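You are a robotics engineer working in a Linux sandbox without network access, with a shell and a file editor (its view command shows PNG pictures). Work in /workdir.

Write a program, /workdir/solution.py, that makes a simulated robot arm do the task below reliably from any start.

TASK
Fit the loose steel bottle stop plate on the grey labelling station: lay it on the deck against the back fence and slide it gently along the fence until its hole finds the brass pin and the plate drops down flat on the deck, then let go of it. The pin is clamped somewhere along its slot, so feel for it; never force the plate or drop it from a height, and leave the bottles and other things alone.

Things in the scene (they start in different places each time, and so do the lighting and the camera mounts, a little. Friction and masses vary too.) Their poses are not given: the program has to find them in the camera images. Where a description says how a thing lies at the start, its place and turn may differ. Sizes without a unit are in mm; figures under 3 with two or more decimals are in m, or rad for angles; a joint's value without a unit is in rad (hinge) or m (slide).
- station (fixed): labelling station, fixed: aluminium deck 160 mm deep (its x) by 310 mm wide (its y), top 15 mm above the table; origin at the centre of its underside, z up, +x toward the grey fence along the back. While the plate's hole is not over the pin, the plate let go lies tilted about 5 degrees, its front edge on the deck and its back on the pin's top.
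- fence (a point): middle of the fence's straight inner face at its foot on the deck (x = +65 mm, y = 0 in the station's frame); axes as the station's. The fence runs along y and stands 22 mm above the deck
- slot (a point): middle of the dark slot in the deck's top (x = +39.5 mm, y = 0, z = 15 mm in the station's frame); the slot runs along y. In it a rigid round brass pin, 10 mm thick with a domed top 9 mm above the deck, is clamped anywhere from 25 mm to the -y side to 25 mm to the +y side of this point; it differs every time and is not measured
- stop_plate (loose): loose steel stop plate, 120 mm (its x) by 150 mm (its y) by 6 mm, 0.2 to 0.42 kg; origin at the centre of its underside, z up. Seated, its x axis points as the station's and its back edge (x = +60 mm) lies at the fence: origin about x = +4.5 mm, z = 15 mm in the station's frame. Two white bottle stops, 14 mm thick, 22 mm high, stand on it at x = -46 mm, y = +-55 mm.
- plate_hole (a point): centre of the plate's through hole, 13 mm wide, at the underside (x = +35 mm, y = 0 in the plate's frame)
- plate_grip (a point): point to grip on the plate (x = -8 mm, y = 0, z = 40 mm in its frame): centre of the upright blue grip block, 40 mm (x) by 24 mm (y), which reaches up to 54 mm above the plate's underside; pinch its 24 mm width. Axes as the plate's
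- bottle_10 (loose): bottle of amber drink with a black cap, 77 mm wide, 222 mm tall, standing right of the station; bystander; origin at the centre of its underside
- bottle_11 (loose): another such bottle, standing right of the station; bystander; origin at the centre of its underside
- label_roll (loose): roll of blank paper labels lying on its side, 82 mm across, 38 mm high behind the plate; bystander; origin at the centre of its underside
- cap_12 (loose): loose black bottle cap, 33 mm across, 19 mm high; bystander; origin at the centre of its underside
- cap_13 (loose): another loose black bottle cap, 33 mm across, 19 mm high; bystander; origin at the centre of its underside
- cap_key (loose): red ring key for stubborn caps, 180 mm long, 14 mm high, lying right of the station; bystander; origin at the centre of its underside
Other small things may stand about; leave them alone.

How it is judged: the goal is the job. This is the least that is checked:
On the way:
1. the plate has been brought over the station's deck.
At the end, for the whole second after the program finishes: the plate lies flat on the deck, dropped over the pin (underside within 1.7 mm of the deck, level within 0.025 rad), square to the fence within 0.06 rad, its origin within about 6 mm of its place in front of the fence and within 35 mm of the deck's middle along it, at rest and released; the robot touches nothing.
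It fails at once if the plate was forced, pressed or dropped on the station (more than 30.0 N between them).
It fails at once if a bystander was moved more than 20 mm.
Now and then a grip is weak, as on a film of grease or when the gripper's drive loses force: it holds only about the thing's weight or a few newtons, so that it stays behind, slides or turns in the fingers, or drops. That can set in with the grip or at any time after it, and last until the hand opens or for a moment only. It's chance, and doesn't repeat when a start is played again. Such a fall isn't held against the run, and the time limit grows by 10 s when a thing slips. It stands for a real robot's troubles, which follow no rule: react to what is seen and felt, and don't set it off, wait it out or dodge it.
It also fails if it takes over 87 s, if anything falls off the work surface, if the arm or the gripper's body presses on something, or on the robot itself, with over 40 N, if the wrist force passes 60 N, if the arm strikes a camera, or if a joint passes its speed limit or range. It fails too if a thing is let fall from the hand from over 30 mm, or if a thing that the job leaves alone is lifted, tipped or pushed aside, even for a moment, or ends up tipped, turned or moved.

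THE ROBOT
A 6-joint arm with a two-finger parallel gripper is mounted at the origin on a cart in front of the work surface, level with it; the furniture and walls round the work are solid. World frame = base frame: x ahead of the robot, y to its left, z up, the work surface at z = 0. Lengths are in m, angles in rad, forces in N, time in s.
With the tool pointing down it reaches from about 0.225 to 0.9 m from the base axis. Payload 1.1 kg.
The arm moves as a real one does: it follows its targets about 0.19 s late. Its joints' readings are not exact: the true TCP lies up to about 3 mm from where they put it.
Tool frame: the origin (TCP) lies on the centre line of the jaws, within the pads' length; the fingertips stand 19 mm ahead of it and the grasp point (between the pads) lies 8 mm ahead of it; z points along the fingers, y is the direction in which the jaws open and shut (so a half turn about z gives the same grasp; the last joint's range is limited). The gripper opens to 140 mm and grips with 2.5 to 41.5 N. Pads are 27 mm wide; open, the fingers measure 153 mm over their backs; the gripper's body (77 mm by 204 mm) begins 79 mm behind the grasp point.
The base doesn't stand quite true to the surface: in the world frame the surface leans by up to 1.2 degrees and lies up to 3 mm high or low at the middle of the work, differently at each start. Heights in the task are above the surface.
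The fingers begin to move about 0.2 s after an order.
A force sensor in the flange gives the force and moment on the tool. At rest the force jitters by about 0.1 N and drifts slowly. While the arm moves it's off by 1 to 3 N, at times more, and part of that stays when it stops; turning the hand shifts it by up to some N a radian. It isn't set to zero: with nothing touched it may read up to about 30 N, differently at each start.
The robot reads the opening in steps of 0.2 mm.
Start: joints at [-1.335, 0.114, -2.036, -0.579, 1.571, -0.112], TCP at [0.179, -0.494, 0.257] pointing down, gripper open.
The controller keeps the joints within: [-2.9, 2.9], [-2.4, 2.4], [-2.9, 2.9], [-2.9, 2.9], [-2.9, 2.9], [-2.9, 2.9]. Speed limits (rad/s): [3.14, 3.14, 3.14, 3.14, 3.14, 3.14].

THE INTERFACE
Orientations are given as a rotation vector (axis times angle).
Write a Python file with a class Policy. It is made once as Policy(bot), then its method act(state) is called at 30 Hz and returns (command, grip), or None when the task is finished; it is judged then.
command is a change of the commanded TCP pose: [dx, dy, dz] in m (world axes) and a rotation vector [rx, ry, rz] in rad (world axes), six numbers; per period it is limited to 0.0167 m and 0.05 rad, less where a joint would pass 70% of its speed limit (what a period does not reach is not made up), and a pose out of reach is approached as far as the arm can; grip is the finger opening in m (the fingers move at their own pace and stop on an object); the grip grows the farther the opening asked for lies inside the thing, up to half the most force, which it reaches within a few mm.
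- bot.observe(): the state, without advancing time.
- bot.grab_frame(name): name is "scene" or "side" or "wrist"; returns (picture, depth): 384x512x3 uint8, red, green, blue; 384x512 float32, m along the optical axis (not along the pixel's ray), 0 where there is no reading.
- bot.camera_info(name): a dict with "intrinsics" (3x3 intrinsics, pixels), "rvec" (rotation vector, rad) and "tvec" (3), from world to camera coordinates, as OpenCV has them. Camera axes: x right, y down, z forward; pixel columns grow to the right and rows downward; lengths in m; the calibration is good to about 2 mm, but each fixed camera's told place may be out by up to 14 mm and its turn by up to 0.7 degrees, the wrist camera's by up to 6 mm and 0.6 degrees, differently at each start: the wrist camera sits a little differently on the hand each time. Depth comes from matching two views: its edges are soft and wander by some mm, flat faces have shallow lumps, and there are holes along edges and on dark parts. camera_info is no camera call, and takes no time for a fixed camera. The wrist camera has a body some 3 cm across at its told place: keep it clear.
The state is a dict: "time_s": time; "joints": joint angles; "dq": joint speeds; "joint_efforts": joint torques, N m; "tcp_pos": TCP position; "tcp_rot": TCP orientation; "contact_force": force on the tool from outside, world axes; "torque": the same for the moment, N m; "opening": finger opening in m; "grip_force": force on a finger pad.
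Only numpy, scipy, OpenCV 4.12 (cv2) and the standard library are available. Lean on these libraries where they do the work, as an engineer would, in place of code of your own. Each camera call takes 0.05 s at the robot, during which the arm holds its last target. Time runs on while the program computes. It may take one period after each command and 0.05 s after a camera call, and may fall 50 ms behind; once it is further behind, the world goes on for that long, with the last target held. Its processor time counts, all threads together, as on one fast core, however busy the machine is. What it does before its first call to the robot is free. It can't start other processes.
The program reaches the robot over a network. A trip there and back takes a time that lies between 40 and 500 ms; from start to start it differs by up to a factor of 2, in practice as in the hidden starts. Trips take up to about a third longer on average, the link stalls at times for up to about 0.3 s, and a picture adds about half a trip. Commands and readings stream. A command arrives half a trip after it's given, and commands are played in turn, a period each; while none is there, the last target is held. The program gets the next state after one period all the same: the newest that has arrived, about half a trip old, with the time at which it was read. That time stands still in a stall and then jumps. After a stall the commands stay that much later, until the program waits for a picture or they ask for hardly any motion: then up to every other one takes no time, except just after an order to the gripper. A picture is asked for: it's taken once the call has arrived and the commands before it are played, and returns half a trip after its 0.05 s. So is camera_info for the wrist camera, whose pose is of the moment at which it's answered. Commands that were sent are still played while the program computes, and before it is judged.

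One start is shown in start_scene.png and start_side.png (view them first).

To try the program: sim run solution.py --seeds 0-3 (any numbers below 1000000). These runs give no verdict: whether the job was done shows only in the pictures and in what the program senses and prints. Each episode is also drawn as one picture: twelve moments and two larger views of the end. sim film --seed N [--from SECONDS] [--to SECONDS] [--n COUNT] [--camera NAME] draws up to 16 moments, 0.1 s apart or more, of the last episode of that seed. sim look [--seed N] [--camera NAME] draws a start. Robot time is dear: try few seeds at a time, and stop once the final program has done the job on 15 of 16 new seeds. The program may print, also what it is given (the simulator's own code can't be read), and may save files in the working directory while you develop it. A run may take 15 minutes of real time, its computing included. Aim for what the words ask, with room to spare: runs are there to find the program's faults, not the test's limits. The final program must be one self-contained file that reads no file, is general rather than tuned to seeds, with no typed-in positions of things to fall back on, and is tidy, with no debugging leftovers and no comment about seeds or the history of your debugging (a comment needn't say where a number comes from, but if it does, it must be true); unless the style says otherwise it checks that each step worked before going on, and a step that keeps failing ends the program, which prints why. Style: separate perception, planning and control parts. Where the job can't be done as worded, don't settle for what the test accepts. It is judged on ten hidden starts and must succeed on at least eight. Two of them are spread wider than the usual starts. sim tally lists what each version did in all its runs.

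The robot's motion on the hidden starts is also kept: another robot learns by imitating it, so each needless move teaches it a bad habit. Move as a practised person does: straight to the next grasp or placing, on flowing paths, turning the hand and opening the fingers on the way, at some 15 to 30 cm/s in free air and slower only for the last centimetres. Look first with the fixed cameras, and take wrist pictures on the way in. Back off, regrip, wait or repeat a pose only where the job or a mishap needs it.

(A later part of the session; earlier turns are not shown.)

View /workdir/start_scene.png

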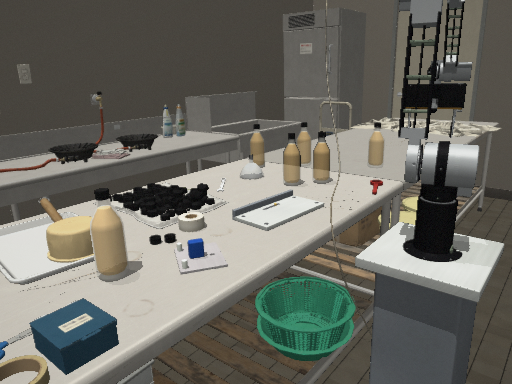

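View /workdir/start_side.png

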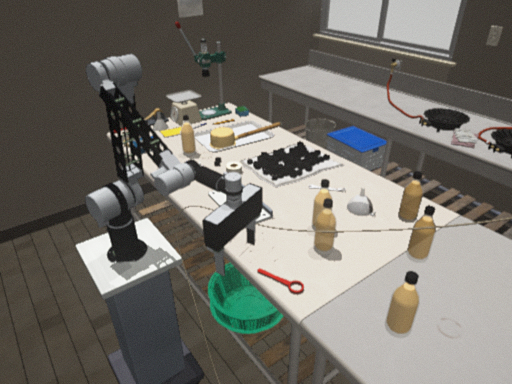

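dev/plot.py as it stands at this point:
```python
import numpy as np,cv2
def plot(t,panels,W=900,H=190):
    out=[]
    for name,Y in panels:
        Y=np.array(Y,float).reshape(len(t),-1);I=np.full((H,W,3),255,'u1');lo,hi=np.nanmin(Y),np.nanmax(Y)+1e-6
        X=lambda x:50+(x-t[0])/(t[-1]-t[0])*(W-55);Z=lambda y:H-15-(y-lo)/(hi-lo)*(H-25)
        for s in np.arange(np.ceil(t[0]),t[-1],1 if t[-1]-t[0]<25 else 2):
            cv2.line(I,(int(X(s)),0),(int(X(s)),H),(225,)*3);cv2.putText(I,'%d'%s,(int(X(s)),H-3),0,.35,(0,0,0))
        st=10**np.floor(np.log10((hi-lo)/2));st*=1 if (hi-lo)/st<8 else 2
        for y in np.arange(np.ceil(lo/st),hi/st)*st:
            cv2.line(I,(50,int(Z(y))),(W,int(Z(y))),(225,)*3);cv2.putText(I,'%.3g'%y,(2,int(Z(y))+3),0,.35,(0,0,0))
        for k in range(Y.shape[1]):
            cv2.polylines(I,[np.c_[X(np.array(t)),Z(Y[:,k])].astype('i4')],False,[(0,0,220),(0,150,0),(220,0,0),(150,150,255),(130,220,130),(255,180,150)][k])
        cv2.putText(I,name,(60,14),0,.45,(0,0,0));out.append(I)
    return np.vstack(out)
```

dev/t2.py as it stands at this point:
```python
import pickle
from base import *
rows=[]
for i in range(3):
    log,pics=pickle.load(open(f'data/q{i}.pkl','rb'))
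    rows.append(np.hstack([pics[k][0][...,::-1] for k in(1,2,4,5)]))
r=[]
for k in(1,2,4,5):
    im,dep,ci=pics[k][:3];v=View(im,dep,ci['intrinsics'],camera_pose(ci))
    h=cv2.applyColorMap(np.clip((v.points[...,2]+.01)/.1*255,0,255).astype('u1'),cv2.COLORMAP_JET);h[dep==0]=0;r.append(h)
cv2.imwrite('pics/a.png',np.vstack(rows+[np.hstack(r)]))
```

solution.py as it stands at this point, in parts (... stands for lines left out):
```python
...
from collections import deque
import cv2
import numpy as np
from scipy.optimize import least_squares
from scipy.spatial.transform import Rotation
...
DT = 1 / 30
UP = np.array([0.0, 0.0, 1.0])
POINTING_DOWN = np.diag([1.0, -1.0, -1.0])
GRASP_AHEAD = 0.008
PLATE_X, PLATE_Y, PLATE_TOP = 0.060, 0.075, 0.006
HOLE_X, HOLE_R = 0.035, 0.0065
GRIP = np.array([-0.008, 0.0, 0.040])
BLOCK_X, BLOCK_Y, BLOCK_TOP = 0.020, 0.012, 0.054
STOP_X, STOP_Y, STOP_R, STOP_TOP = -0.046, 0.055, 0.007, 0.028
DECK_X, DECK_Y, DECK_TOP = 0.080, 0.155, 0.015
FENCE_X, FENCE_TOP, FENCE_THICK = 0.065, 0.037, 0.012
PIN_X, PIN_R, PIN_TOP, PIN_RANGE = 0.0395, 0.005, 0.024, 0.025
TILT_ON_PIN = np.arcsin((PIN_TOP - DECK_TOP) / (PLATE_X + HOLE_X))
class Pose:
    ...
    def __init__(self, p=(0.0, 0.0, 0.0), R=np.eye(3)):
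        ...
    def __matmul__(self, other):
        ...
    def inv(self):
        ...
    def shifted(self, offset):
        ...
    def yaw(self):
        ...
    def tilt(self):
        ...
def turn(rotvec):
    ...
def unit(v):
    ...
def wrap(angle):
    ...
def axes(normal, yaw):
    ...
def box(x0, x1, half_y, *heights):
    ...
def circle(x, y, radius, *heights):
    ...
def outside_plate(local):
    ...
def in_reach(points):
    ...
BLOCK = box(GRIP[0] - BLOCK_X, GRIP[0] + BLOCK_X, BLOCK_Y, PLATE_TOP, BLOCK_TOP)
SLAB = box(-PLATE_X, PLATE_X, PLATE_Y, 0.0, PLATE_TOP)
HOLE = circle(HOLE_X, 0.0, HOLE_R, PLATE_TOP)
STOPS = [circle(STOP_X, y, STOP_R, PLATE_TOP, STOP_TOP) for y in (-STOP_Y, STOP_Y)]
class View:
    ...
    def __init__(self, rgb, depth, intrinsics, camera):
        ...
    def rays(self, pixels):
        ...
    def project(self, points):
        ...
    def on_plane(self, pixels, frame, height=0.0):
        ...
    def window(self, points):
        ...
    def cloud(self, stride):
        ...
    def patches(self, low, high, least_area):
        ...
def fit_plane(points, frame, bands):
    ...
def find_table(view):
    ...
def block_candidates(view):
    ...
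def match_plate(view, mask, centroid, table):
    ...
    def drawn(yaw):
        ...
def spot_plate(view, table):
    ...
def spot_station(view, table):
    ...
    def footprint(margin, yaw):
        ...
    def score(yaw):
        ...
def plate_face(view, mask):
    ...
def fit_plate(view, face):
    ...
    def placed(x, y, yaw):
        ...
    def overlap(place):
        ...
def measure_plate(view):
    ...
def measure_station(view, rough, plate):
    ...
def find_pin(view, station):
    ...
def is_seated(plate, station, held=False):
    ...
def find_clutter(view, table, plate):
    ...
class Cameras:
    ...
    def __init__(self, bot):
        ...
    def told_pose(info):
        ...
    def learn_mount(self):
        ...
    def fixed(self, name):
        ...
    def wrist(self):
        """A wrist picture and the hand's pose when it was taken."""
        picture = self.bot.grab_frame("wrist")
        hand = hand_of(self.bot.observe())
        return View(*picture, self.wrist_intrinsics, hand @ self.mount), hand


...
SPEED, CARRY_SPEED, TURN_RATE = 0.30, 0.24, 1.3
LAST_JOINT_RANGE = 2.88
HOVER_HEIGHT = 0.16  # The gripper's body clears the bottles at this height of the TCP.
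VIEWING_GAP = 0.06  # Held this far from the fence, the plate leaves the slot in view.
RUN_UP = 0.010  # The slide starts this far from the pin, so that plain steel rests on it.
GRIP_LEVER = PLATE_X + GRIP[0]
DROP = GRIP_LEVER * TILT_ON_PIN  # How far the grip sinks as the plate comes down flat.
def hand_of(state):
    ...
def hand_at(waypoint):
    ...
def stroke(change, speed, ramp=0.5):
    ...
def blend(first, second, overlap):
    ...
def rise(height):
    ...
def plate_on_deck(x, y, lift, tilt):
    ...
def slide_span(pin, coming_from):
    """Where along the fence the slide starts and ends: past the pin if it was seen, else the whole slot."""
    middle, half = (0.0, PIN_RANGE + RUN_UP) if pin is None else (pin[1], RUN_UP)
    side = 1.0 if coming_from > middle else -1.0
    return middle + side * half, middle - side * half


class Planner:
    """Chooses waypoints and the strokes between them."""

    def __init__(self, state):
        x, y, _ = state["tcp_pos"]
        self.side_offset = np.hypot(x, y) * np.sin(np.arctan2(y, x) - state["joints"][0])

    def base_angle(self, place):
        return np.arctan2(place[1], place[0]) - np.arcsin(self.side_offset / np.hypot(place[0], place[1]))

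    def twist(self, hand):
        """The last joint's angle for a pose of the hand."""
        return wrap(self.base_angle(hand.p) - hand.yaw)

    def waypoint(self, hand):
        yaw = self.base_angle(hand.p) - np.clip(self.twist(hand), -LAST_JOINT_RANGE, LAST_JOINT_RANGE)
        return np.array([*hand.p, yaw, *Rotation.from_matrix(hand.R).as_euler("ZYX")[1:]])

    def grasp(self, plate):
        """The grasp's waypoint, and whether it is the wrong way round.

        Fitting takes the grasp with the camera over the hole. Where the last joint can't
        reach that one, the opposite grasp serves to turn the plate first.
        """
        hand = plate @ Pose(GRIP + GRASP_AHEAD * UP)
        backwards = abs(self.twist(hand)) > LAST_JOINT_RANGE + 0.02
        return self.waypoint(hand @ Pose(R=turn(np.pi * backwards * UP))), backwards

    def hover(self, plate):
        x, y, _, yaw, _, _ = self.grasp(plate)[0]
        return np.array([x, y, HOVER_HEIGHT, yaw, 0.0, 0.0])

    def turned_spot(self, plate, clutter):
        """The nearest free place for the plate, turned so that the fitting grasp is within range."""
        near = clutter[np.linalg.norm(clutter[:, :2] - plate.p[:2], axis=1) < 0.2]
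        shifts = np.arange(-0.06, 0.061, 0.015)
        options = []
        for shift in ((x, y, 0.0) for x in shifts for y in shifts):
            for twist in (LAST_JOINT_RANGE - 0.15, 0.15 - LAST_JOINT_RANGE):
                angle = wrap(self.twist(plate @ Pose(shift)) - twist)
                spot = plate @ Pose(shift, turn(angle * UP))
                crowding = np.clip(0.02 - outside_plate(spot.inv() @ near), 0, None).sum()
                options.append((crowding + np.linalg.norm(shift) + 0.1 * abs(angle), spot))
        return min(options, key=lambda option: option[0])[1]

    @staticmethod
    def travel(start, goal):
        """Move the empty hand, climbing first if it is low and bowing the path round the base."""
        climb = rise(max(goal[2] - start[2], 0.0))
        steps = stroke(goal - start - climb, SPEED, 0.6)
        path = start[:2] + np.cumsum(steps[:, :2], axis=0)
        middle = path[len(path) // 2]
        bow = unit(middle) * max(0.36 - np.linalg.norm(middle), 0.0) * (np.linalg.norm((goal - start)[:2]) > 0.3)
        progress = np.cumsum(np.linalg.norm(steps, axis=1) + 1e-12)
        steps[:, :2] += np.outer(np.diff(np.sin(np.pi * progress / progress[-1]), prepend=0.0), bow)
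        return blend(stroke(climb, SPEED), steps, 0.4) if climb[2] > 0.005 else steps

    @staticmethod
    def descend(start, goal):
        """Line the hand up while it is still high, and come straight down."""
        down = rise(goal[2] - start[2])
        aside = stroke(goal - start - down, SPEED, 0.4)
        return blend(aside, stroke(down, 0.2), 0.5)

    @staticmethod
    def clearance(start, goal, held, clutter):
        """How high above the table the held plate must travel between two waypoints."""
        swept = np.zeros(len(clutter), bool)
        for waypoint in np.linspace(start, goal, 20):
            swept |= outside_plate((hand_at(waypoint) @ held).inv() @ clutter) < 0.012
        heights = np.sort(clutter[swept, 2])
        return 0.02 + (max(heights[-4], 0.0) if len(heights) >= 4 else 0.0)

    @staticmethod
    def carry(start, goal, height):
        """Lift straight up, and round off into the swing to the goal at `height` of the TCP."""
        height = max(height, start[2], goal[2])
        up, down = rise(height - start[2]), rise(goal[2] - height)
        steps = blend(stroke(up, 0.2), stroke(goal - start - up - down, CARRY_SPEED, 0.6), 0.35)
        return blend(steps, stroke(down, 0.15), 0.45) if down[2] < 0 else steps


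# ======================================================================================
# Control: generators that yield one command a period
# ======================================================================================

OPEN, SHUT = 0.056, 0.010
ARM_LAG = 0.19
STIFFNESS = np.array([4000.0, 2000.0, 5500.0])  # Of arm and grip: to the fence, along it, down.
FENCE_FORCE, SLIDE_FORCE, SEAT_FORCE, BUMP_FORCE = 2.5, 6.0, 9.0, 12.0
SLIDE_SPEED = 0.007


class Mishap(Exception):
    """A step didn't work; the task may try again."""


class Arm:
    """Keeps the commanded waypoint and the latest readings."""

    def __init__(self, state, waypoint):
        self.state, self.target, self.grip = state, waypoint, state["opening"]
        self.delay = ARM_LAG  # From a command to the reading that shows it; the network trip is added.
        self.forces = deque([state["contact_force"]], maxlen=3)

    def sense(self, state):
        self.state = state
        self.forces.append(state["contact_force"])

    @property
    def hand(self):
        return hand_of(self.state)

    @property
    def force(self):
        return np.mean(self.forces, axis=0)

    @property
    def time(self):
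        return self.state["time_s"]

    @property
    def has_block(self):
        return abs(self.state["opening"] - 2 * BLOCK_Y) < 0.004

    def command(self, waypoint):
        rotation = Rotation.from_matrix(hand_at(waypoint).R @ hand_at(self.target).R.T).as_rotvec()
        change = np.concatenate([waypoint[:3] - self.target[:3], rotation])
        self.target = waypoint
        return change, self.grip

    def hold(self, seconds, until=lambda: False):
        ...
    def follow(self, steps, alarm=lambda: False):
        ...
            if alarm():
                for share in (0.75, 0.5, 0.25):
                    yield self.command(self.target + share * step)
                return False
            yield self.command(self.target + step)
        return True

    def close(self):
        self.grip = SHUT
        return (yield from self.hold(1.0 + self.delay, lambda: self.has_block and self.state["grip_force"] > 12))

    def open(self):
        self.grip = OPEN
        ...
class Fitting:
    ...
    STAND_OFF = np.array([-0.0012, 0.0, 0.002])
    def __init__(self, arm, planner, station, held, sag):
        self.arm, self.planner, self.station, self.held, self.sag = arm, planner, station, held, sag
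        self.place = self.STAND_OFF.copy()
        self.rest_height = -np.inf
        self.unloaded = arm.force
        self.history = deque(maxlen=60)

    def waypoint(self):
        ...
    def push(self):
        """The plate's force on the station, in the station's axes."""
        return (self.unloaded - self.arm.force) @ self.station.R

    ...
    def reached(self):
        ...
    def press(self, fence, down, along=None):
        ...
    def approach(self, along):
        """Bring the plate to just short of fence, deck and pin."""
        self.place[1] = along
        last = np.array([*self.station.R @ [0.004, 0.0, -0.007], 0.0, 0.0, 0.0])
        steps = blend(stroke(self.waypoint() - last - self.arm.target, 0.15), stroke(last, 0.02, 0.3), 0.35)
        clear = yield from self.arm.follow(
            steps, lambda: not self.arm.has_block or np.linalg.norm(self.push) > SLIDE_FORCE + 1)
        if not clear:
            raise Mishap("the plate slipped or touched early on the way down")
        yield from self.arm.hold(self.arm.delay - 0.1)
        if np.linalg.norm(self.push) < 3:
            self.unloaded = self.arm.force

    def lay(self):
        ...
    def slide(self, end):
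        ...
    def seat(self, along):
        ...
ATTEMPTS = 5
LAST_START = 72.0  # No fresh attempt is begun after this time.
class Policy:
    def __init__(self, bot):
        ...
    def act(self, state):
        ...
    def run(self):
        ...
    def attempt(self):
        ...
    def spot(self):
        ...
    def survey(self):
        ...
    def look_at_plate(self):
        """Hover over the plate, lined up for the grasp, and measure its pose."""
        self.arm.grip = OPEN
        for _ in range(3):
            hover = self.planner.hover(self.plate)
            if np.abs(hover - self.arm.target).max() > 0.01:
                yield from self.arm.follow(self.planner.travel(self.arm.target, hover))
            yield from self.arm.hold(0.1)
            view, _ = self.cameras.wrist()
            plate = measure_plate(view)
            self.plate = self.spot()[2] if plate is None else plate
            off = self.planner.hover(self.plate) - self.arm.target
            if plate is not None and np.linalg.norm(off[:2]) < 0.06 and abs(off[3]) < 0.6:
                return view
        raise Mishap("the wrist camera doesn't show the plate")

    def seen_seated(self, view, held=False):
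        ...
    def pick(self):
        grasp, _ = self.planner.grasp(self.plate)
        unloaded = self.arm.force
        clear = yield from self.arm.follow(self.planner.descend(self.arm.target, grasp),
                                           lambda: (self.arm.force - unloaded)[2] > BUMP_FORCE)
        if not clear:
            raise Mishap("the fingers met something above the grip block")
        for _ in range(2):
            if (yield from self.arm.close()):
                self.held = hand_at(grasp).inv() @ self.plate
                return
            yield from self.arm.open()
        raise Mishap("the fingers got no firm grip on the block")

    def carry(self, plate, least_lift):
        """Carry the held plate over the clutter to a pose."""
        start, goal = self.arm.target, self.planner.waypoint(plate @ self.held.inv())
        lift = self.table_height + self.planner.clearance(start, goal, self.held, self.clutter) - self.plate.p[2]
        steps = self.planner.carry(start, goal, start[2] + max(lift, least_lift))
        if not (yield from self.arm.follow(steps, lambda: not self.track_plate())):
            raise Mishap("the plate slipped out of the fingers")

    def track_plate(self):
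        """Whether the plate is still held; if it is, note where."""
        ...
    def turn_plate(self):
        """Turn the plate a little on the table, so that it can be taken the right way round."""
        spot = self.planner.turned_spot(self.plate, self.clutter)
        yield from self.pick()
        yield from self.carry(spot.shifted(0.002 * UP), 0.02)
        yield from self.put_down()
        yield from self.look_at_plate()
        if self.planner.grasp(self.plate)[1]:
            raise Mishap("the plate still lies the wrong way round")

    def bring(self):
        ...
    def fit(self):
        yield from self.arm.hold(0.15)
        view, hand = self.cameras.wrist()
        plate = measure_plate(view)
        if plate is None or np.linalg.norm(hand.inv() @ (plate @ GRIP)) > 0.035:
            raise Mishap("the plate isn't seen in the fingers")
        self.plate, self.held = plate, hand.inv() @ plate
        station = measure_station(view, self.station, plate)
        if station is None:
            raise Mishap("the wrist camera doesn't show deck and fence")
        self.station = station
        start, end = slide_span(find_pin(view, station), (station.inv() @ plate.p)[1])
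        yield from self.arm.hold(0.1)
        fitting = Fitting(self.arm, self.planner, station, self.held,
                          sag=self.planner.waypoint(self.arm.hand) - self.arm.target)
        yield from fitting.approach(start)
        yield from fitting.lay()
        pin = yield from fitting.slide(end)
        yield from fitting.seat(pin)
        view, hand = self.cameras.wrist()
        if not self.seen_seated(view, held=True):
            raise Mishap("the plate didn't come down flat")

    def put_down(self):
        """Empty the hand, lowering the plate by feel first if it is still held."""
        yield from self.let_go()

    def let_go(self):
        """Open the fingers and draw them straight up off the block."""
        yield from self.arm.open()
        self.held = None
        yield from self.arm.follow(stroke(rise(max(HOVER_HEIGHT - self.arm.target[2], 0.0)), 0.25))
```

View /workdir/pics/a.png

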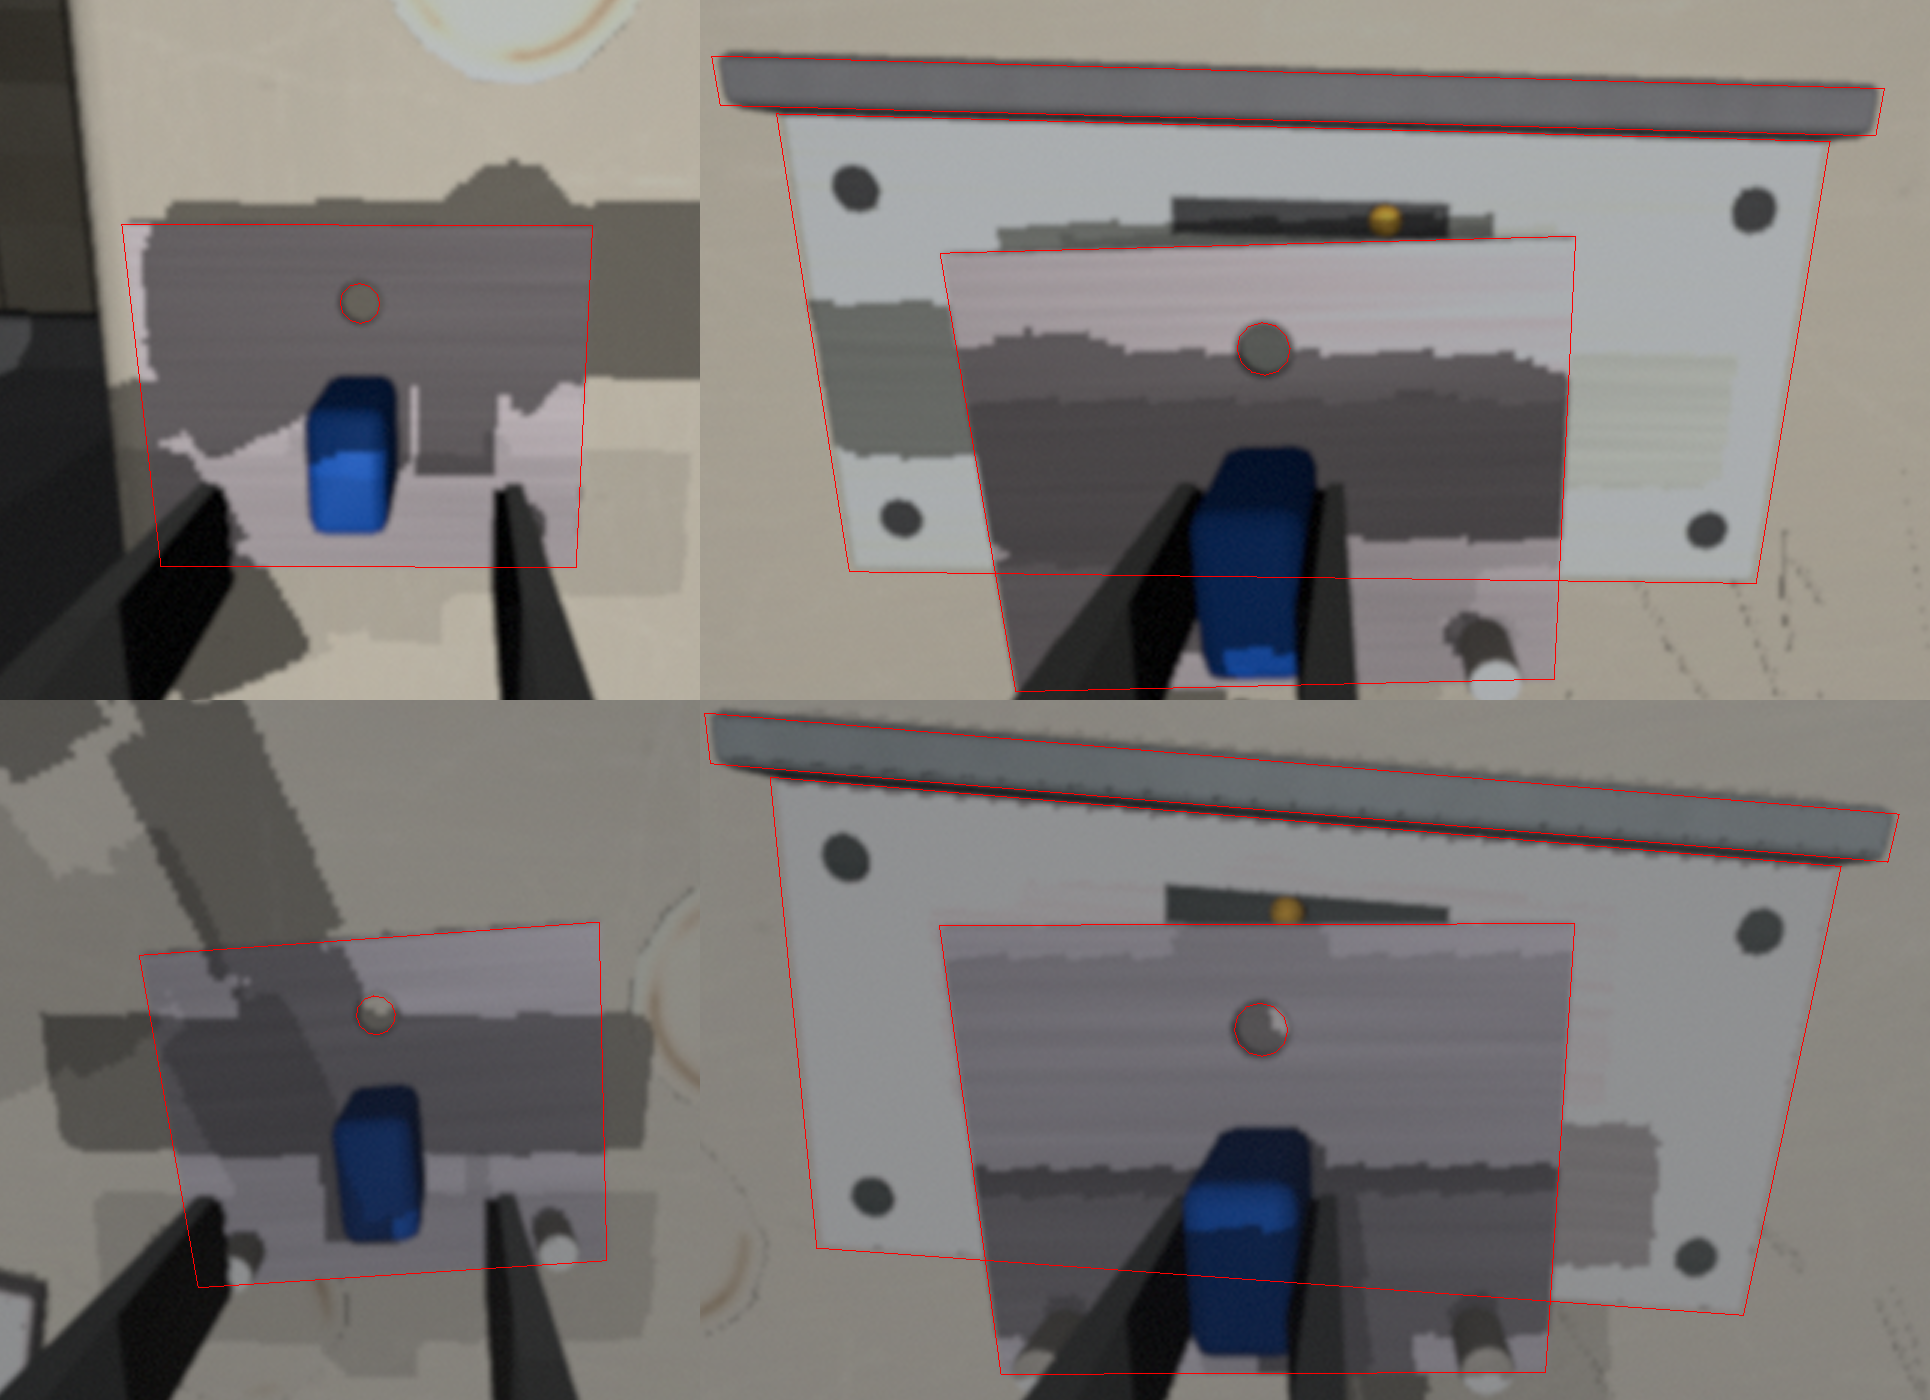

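```bash
cd /workdir; cat > dev/t5.py <<'E'
import sys,pickle,time;sys.path.insert(0,'.')
from solution import *
np.set_printoptions(precision=4,suppress=True,linewidth=200)
for i,st in((0,Pose([.565,-.083,0],axes(UP,-.1))),(1,Pose([.61,0,0],axes(UP,-.2)))):
    log,pics=pickle.load(open(f'data/q{i}.pkl','rb'))
    mount=hand_of(pics[6][4]).inv()@Cameras.told_pose(pics[6][2])
    for k in(1,4,5,6):
        p=pics[k];h=hand_of(p[3]);v=View(p[0],p[1],p[2]['intrinsics'],h@mount);pl=measure_plate(v) if k>1 else Pose()
        s=measure_station(v,st,pl);h2=hand_of(p[4]);print(k,s.p,round(s.yaw,4),'left',h2.p-h.p,round(h2.yaw-h.yaw,4),'dq',p[3]['dq'])
E
python3 dev/t5.py
```

```text
1 [ 0.5653 -0.0829 -0.0071] -0.1022 left [ 0.0016  0.0016 -0.0003] 0.0045 dq [ 0.0506  0.042   0.0426  0.0004  0.     -0.012 ]
4 [ 0.5615 -0.0898 -0.006 ] -0.1225 left [ 0.0003 -0.0008  0.    ] -0.004 dq [-0.018   0.0082  0.0163  0.0081 -0.0008  0.0354]
5 [ 0.5608 -0.0874 -0.009 ] -0.1135 left [ 0.0002 -0.0001 -0.0008] -0.0 dq [-0.0002  0.0381 -0.0057 -0.047   0.0002  0.0002]
6 [ 0.5603 -0.0912 -0.0059] -0.1128 left [-0. -0. -0.] -0.0 dq [-0.0006  0.0001  0.0001 -0.0004  0.0001  0.0005]
1 [ 0.6096  0.0119 -0.0046] -0.1934 left [ 0.0015  0.0016 -0.0001] 0.0034 dq [ 0.0398  0.0404  0.0499  0.0102 -0.0011 -0.0068]
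4 [ 0.605   0.0032 -0.0037] -0.2263 left [ 0.0002 -0.0006 -0.0003] -0.008 dq [-0.0127  0.0087  0.0086  0.0045 -0.0003  0.0793]
5 [ 0.6047  0.0054 -0.0063] -0.2069 left [ 0.0003 -0.     -0.0008] 0.0 dq [ 0.0005  0.0348 -0.005  -0.0424  0.0001 -0.0006]
6 [ 0.6043  0.0032 -0.0032] -0.2062 left [-0. -0.  0.] -0.0 dq [ 0.0004  0.0006  0.0001 -0.0006 -0.      0.0002]
```

```bash
cd /workdir; cat > dev/ed.py <<'E'
def sub(*pairs):
    s=open('/workdir/solution.py').read()
    for a,b in zip(pairs[::2],pairs[1::2]):
        assert s.count(a)==1,(s.count(a),a)
        s=s.replace(a,b)
    open('/workdir/solution.py','w').write(s)
E
cd dev; python3 - <<'E'
from ed import sub
sub('''        """A wrist picture and the hand's pose when it was taken."""
        picture = self.bot.grab_frame("wrist")
        hand = hand_of(self.bot.observe())
''','''        """A wrist picture and the hand's pose; taken again if the arm hadn't come to rest."""
        for _ in range(3):
            picture = self.bot.grab_frame("wrist")
            state = self.bot.observe()
            if np.abs(state["dq"]).max() < 0.025:
                break
        hand = hand_of(state)
''',
'''        self.forces = deque([state["contact_force"]], maxlen=3)
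''','''        self.forces = deque([state["contact_force"]], maxlen=3)
        self.unloaded = state["contact_force"]
''',
'''    def force(self):
        return np.mean(self.forces, axis=0)
''','''    def force(self):
        """The force on the hand since the last tare."""
        return np.mean(self.forces, axis=0) - self.unloaded
''',
'''    def command(self, waypoint):''','''    def tare(self):
        self.unloaded = np.mean(self.forces, axis=0)

    def command(self, waypoint):''',
'''    def close(self):''','''    def feel_down(self, distance):
        """Lower the hand slowly until something bears the load, by `distance` at most."""
        step = 0.0015 / self.delay * DT
        for _ in range(int(distance / step)):
            if self.force[2] > 2.0 or not self.has_block:
                return
            yield self.command(self.target - rise(step))

    def close(self):''',
'''        self.unloaded = arm.force
''','',
"(self.unloaded - self.arm.force) @","-self.arm.force @",
"            self.unloaded = self.arm.force\n","            self.arm.tare()\n",
'''        unloaded = self.arm.force
''','''        self.arm.tare()
''',
"(self.arm.force - unloaded)[2]","self.arm.force[2]",
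'''            yield from self.arm.hold(0.1)
            view, _''','''            yield from self.arm.hold(0.13)
            view, _''',
'''        yield from self.arm.hold(0.15)
        view, hand = self.cameras.wrist()
''','''        view, hand = self.cameras.wrist()
        yield from self.arm.hold(0.1)
        self.arm.tare()
''',
'''        yield from self.arm.hold(0.1)
        fitting =''','''        fitting =''',
'''            raise Mishap("the plate slipped out of the fingers")
''','''            raise Mishap("the plate slipped out of the fingers")
        yield from self.arm.hold(0.2)
        self.arm.tare()
''',
"spot.shifted(0.002 * UP)","spot.shifted(0.0015 * UP)",
'''still held."""
        yield from self.let_go()
''','''still held."""
        if self.held is not None and self.arm.has_block:
            plate = self.arm.hand @ self.held
            corners = self.station.inv() @ plate @ SLAB
            over_deck = np.any((np.abs(corners[:, 0]) < DECK_X) & (np.abs(corners[:, 1]) < DECK_Y))
            gap = corners[:, 2].min() - DECK_TOP if over_deck else (plate @ SLAB)[:, 2].min() - self.table_height
            if gap > 0.01:
                yield from self.arm.follow(stroke(rise(0.01 - gap), 0.03), lambda: self.arm.force[2] > 4.0)
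            yield from self.arm.feel_down(min(gap, 0.01) + 0.008)
        yield from self.let_go()
''')
E
cd ..; cat > dev/tail.py <<'E'

import pickle
_P=Policy
class _Bot:
    def __init__(s,b): s.b=b;s.pics=[];s.info={}
    def observe(s): return s.b.observe()
    def camera_info(s,n): s.info[n]=s.b.camera_info(n);return s.info[n]
    def grab_frame(s,n):
        r=s.b.grab_frame(n);st=s.b.observe();s.pics.append((n,*r,st));return r
def _where(g):
    n=[]
    while g is not None and g.gi_frame is not None: n.append(g.gi_code.co_name);f=g.gi_frame;g=g.gi_yieldfrom
    return '/'.join(n[2:] or n)
_F=[None]
_fi=Fitting.__init__
def _init(s,*a,**k): _fi(s,*a,**k);_F[0]=s;print('  held',s.held.p.round(4),Rotation.from_matrix(s.held.R).as_rotvec().round(3),'delay',round(s.arm.delay,2))
Fitting.__init__=_init
_fp=find_pin
_pin=[None]
def find_pin(v,s):
    r=_fp(v,s);print('  pin',r);_pin[0]=r;return None if BLIND else r
_is=is_seated
def is_seated(p,s,held=False):
    l=s.inv()@p;r=_is(p,s,held);print('  seated',r,(l.p*1e3).round(1),Rotation.from_matrix(l.R).as_rotvec().round(3));return r
class Policy(_P):
    def __init__(s,bot):
        s._b=_Bot(bot);_P.__init__(s,s._b);s._log=[];s._ph=[]
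    def act(s,st):
        r=_P.act(s,st);w=_where(s.commands);f=_F[0]
        top='/'.join(x for x in w.split('/') if x not in('hold','follow'))
        if not s._ph or s._ph[-1][0]!=top:s._ph.append((top,st['time_s']))
        d=dict(st,cmd=s.arm.target.copy(),w=w)
        if f is not None and w.startswith('fit'): d.update(place=f.place.copy(),push=f.push,reached=f.reached,pin=_pin[0])
        s._log.append(d)
        if r is None:
            tag='%06d'%(abs(s._log[0]['contact_force'][0])*1e4)
            print(tag,' '.join('%s@%.1f'%p for p in s._ph),'pics',len(s._b.pics))
            pickle.dump((s._log,s._b.pics,s._b.info,(s.cameras.mount.p,s.cameras.mount.R)),open(f'/workdir/data/r{tag}.pkl','wb'))
        return r
BLIND=False
E
cat > dev/go.sh <<'E'
cd /workdir; (cat solution.py dev/tail.py; echo "$2") > dev/logged.py; sim run dev/logged.py --seeds $1 | tee data/last.txt | grep -v drawn
E
cat > dev/pf.py <<'E'
import pickle,sys,re,numpy as np,cv2
from plot import plot
tags=sys.argv[1:] or re.findall(r'^\s+(\d{6}) ',open('data/last.txt').read(),re.M)
o=[]
for tag in tags:
    log=[l for l in pickle.load(open(f'data/r{tag}.pkl','rb'))[0] if 'place' in l];g=lambda k:np.array([l[k] for l in log]);t=g('time_s')
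    py=log[0]['pin'][1];ph=np.cumsum([0]+[a['w']!=b['w'] for a,b in zip(log,log[1:])])
    o.append(plot(t,[(tag+' push',np.c_[g('push')*[1,1,-1],-ph]),('y',(np.c_[g('place')[:,1],g('reached')[:,1]]-py).clip(-.015,.015)*1e3),('x,z cmd; z,x reached',(np.c_[g('place')[:,[0,2]],g('reached')[:,[2,0]]-[.0598,-.0065]]*1e3).clip(-8,5))],W=500,H=230))
while len(o)>4 and len(o)%4:o.append(o[0]*0)
cv2.imwrite('pics/a.png',np.vstack([np.hstack(o[k:k+4]) for k in range(0,len(o),4)]))
E
bash dev/go.sh 0-3; python3 dev/pf.py
```

View /workdir/pics/a.png

```text
seed 0: ran (22.72 s, 0.21 s of it while the program computed)
  peaks (forces smoothed over 0.04 s; joint_speed as a share of its limit): {'wrist_N': 14.44, 'joint_speed': 0.26}
  printed:
      pin [0.03966942 0.01568961]
      held [ 0.007  -0.0015 -0.0486] [0.003 0.002 0.003] delay 0.41
      seated False [ 3.3 18.3 19. ] [-0.001 -0.067  0.001]
    At 18.7 s: the plate didn't come down flat.
      seated True [ 2.6 17.  15. ] [-0.001  0.001 -0.023]
    Done: the plate lies flat over the pin.
    064357 survey/look_at_plate@0.0 pick@3.9 pick/close@5.2 bring/carry@5.7 fit@9.0 fit/approach@9.3 fit/lay@10.9 fit/slide@11.8 fit/seat@14.7 let_go/open@18.7 let_go@19.4 look_at_plate@20.2 @21.0 pics 5
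seed 1: ran (33.61 s, 0.21 s of it while the program computed)
  peaks (forces smoothed over 0.04 s; joint_speed as a share of its limit): {'wrist_N': 9.23, 'joint_speed': 0.53}
  printed:
      pin [ 0.03981988 -0.00985227]
      held [ 0.0083  0.0042 -0.0498] [ 0.002  0.002 -0.002] delay 0.34
      seated False [ 3.4 -3.1 18.8] [ 0.    -0.064  0.005]
    At 29.5 s: the plate didn't come down flat.
      seated True [  2.9 -10.3  15.1] [ 0.    -0.     0.012]
    Done: the plate lies flat over the pin.
    018085 survey/look_at_plate@0.0 turn_plate/pick@4.6 turn_plate/pick/close@5.9 turn_plate/carry@6.5 turn_plate/put_down/feel_down@8.0 turn_plate/put_down/let_go/open@11.1 turn_plate/put_down/let_go@11.6 turn_plate/look_at_plate@12.5 pick@15.7 pick/close@17.3 bring/carry@17.8 fit@21.2 fit/approach@21.6 fit/lay@23.0 fit/slide@24.0 fit/seat@25.5 let_go/open@29.5 let_go@30.2 look_at_plate@31.1 @31.9 pics 7
seed 2: ran (53.86 s, 0.27 s of it while the program computed)
  peaks (forces smoothed over 0.04 s; joint_speed as a share of its limit): {'wrist_N': 13.47, 'joint_speed': 0.27}
  printed:
      pin [0.03959822 0.0051724 ]
      held [ 0.0063 -0.0009 -0.0496] [-0.002  0.004  0.   ] delay 0.32
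      seated False [ 5.5 -0.3 20.6] [ 0.    -0.091 -0.002]
    At 16.8 s: the plate didn't come down flat.
      seated False [ 3.3 -1.2 20.3] [ 0.001 -0.09   0.005]
      pin [0.0397152  0.00489426]
      held [ 0.007  -0.0009 -0.0498] [-0.001  0.004  0.001] delay 0.32
    At 29.2 s: the hole didn't find the pin.
      seated False [ 3.8 -9.6 20.4] [-0.    -0.09  -0.003]
    At 34.4 s: the plate slipped out of the fingers.
      seated False [  2.1 -12.6  20.4] [-0.    -0.09  -0.007]
      pin [0.03981381 0.00449163]
      held [ 0.0074 -0.0009 -0.0497] [ 0.001  0.006 -0.001] delay 0.32
      seated False [ 3.2  3.5 17.6] [ 0.    -0.042  0.004]
    At 49.8 s: the plate didn't come down flat.
      seated True [ 2.5  3.  15. ] [0.    0.    0.013]
    Done: the plate lies flat over the pin.
    004818 survey/look_at_plate@0.0 pick@4.4 pick/close@5.7 bring/carry@6.3 fit@9.0 fit/approach@9.4 fit/lay@10.8 fit/slide@11.9 fit/seat@12.8 let_go/open@16.8 let_go@17.5 look_at_plate@18.4 pick@19.2 pick/close@20.8 bring/carry@21.3 fit@22.9 fit/approach@23.2 fit/lay@24.7 fit/slide@25.8 let_go/open@29.2 let_go@29.8 look_at_plate@30.6 pick@31.6 pick/close@33.0 bring/carry@33.6 let_go/open@34.4 let_go@34.9 look_at_plate@35.6 pick@36.4 pick/close@37.9 bring/carry@38.6 fit@40.1 fit/approach@40.5 fit/lay@41.9 fit/slide@42.9 fit/seat@45.8 let_go/open@49.8 let_go@50.5 look_at_plate@51.4 @52.1 pics 13
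seed 3: ran (21.39 s, 0.18 s of it while the program computed)
  peaks (forces smoothed over 0.04 s; joint_speed as a share of its limit): {'wrist_N': 10.4, 'joint_speed': 0.24}
  printed:
      pin [0.03969291 0.00179023]
      held [ 0.0064  0.0001 -0.0496] [ 0.002  0.004 -0.002] delay 0.42
      seated True [ 3.2 15.8 16.5] [-0.    -0.025  0.002]
      seated True [ 3.4  4.4 15. ] [-0.     0.    -0.011]
    Done: the plate lies flat over the pin.
    058183 survey/look_at_plate@0.0 pick@4.2 pick/close@5.6 bring/carry@6.3 fit@9.1 fit/approach@9.6 fit/lay@11.1 fit/slide@12.3 fit/seat@13.4 let_go/open@17.4 let_go@18.3 @19.2 pics 6
4 run
```

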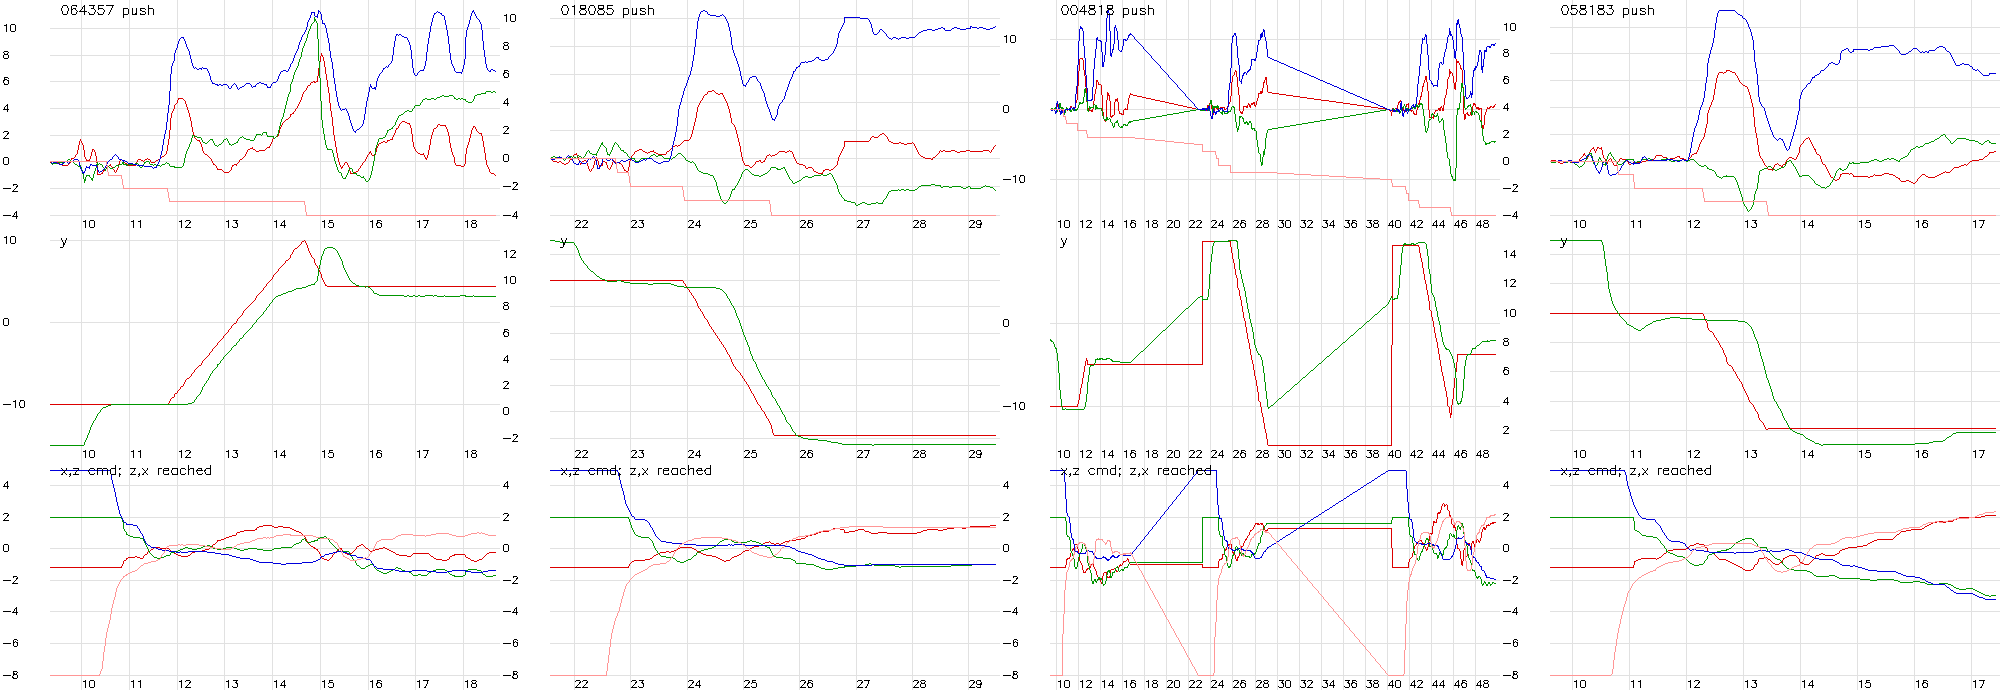

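```bash
cd /workdir; cat > dev/pl.py <<'E'
import pickle,sys,numpy as np,cv2
from plot import plot
o=[]
for a in sys.argv[1:]:
    tag,t0,t1=a.split(',')
    log=[l for l in pickle.load(open(f'data/r{tag}.pkl','rb'))[0] if float(t0)<=l['time_s']<=float(t1)];g=lambda k:np.array([l[k] for l in log]);t=g('time_s')
    sp=np.r_[0,np.linalg.norm(np.diff(g('cmd')[:,:3],axis=0),axis=1)*30]
    o.append(plot(t,[('F',g('contact_force')-g('contact_force')[0]),('T',g('torque')-g('torque')[0]),('z',np.c_[g('tcp_pos')[:,2],g('cmd')[:,2]].clip(0,.17)),('speed',sp),('open,gf',np.c_[g('opening').clip(0,.03)*1e3,g('grip_force')])],W=1900//max(2,len(sys.argv)-1),H=190))
cv2.imwrite('pics/b.png',np.hstack(o))
E
python3 dev/pl.py 018085,0,13 004818,30,40
```

View /workdir/pics/b.png

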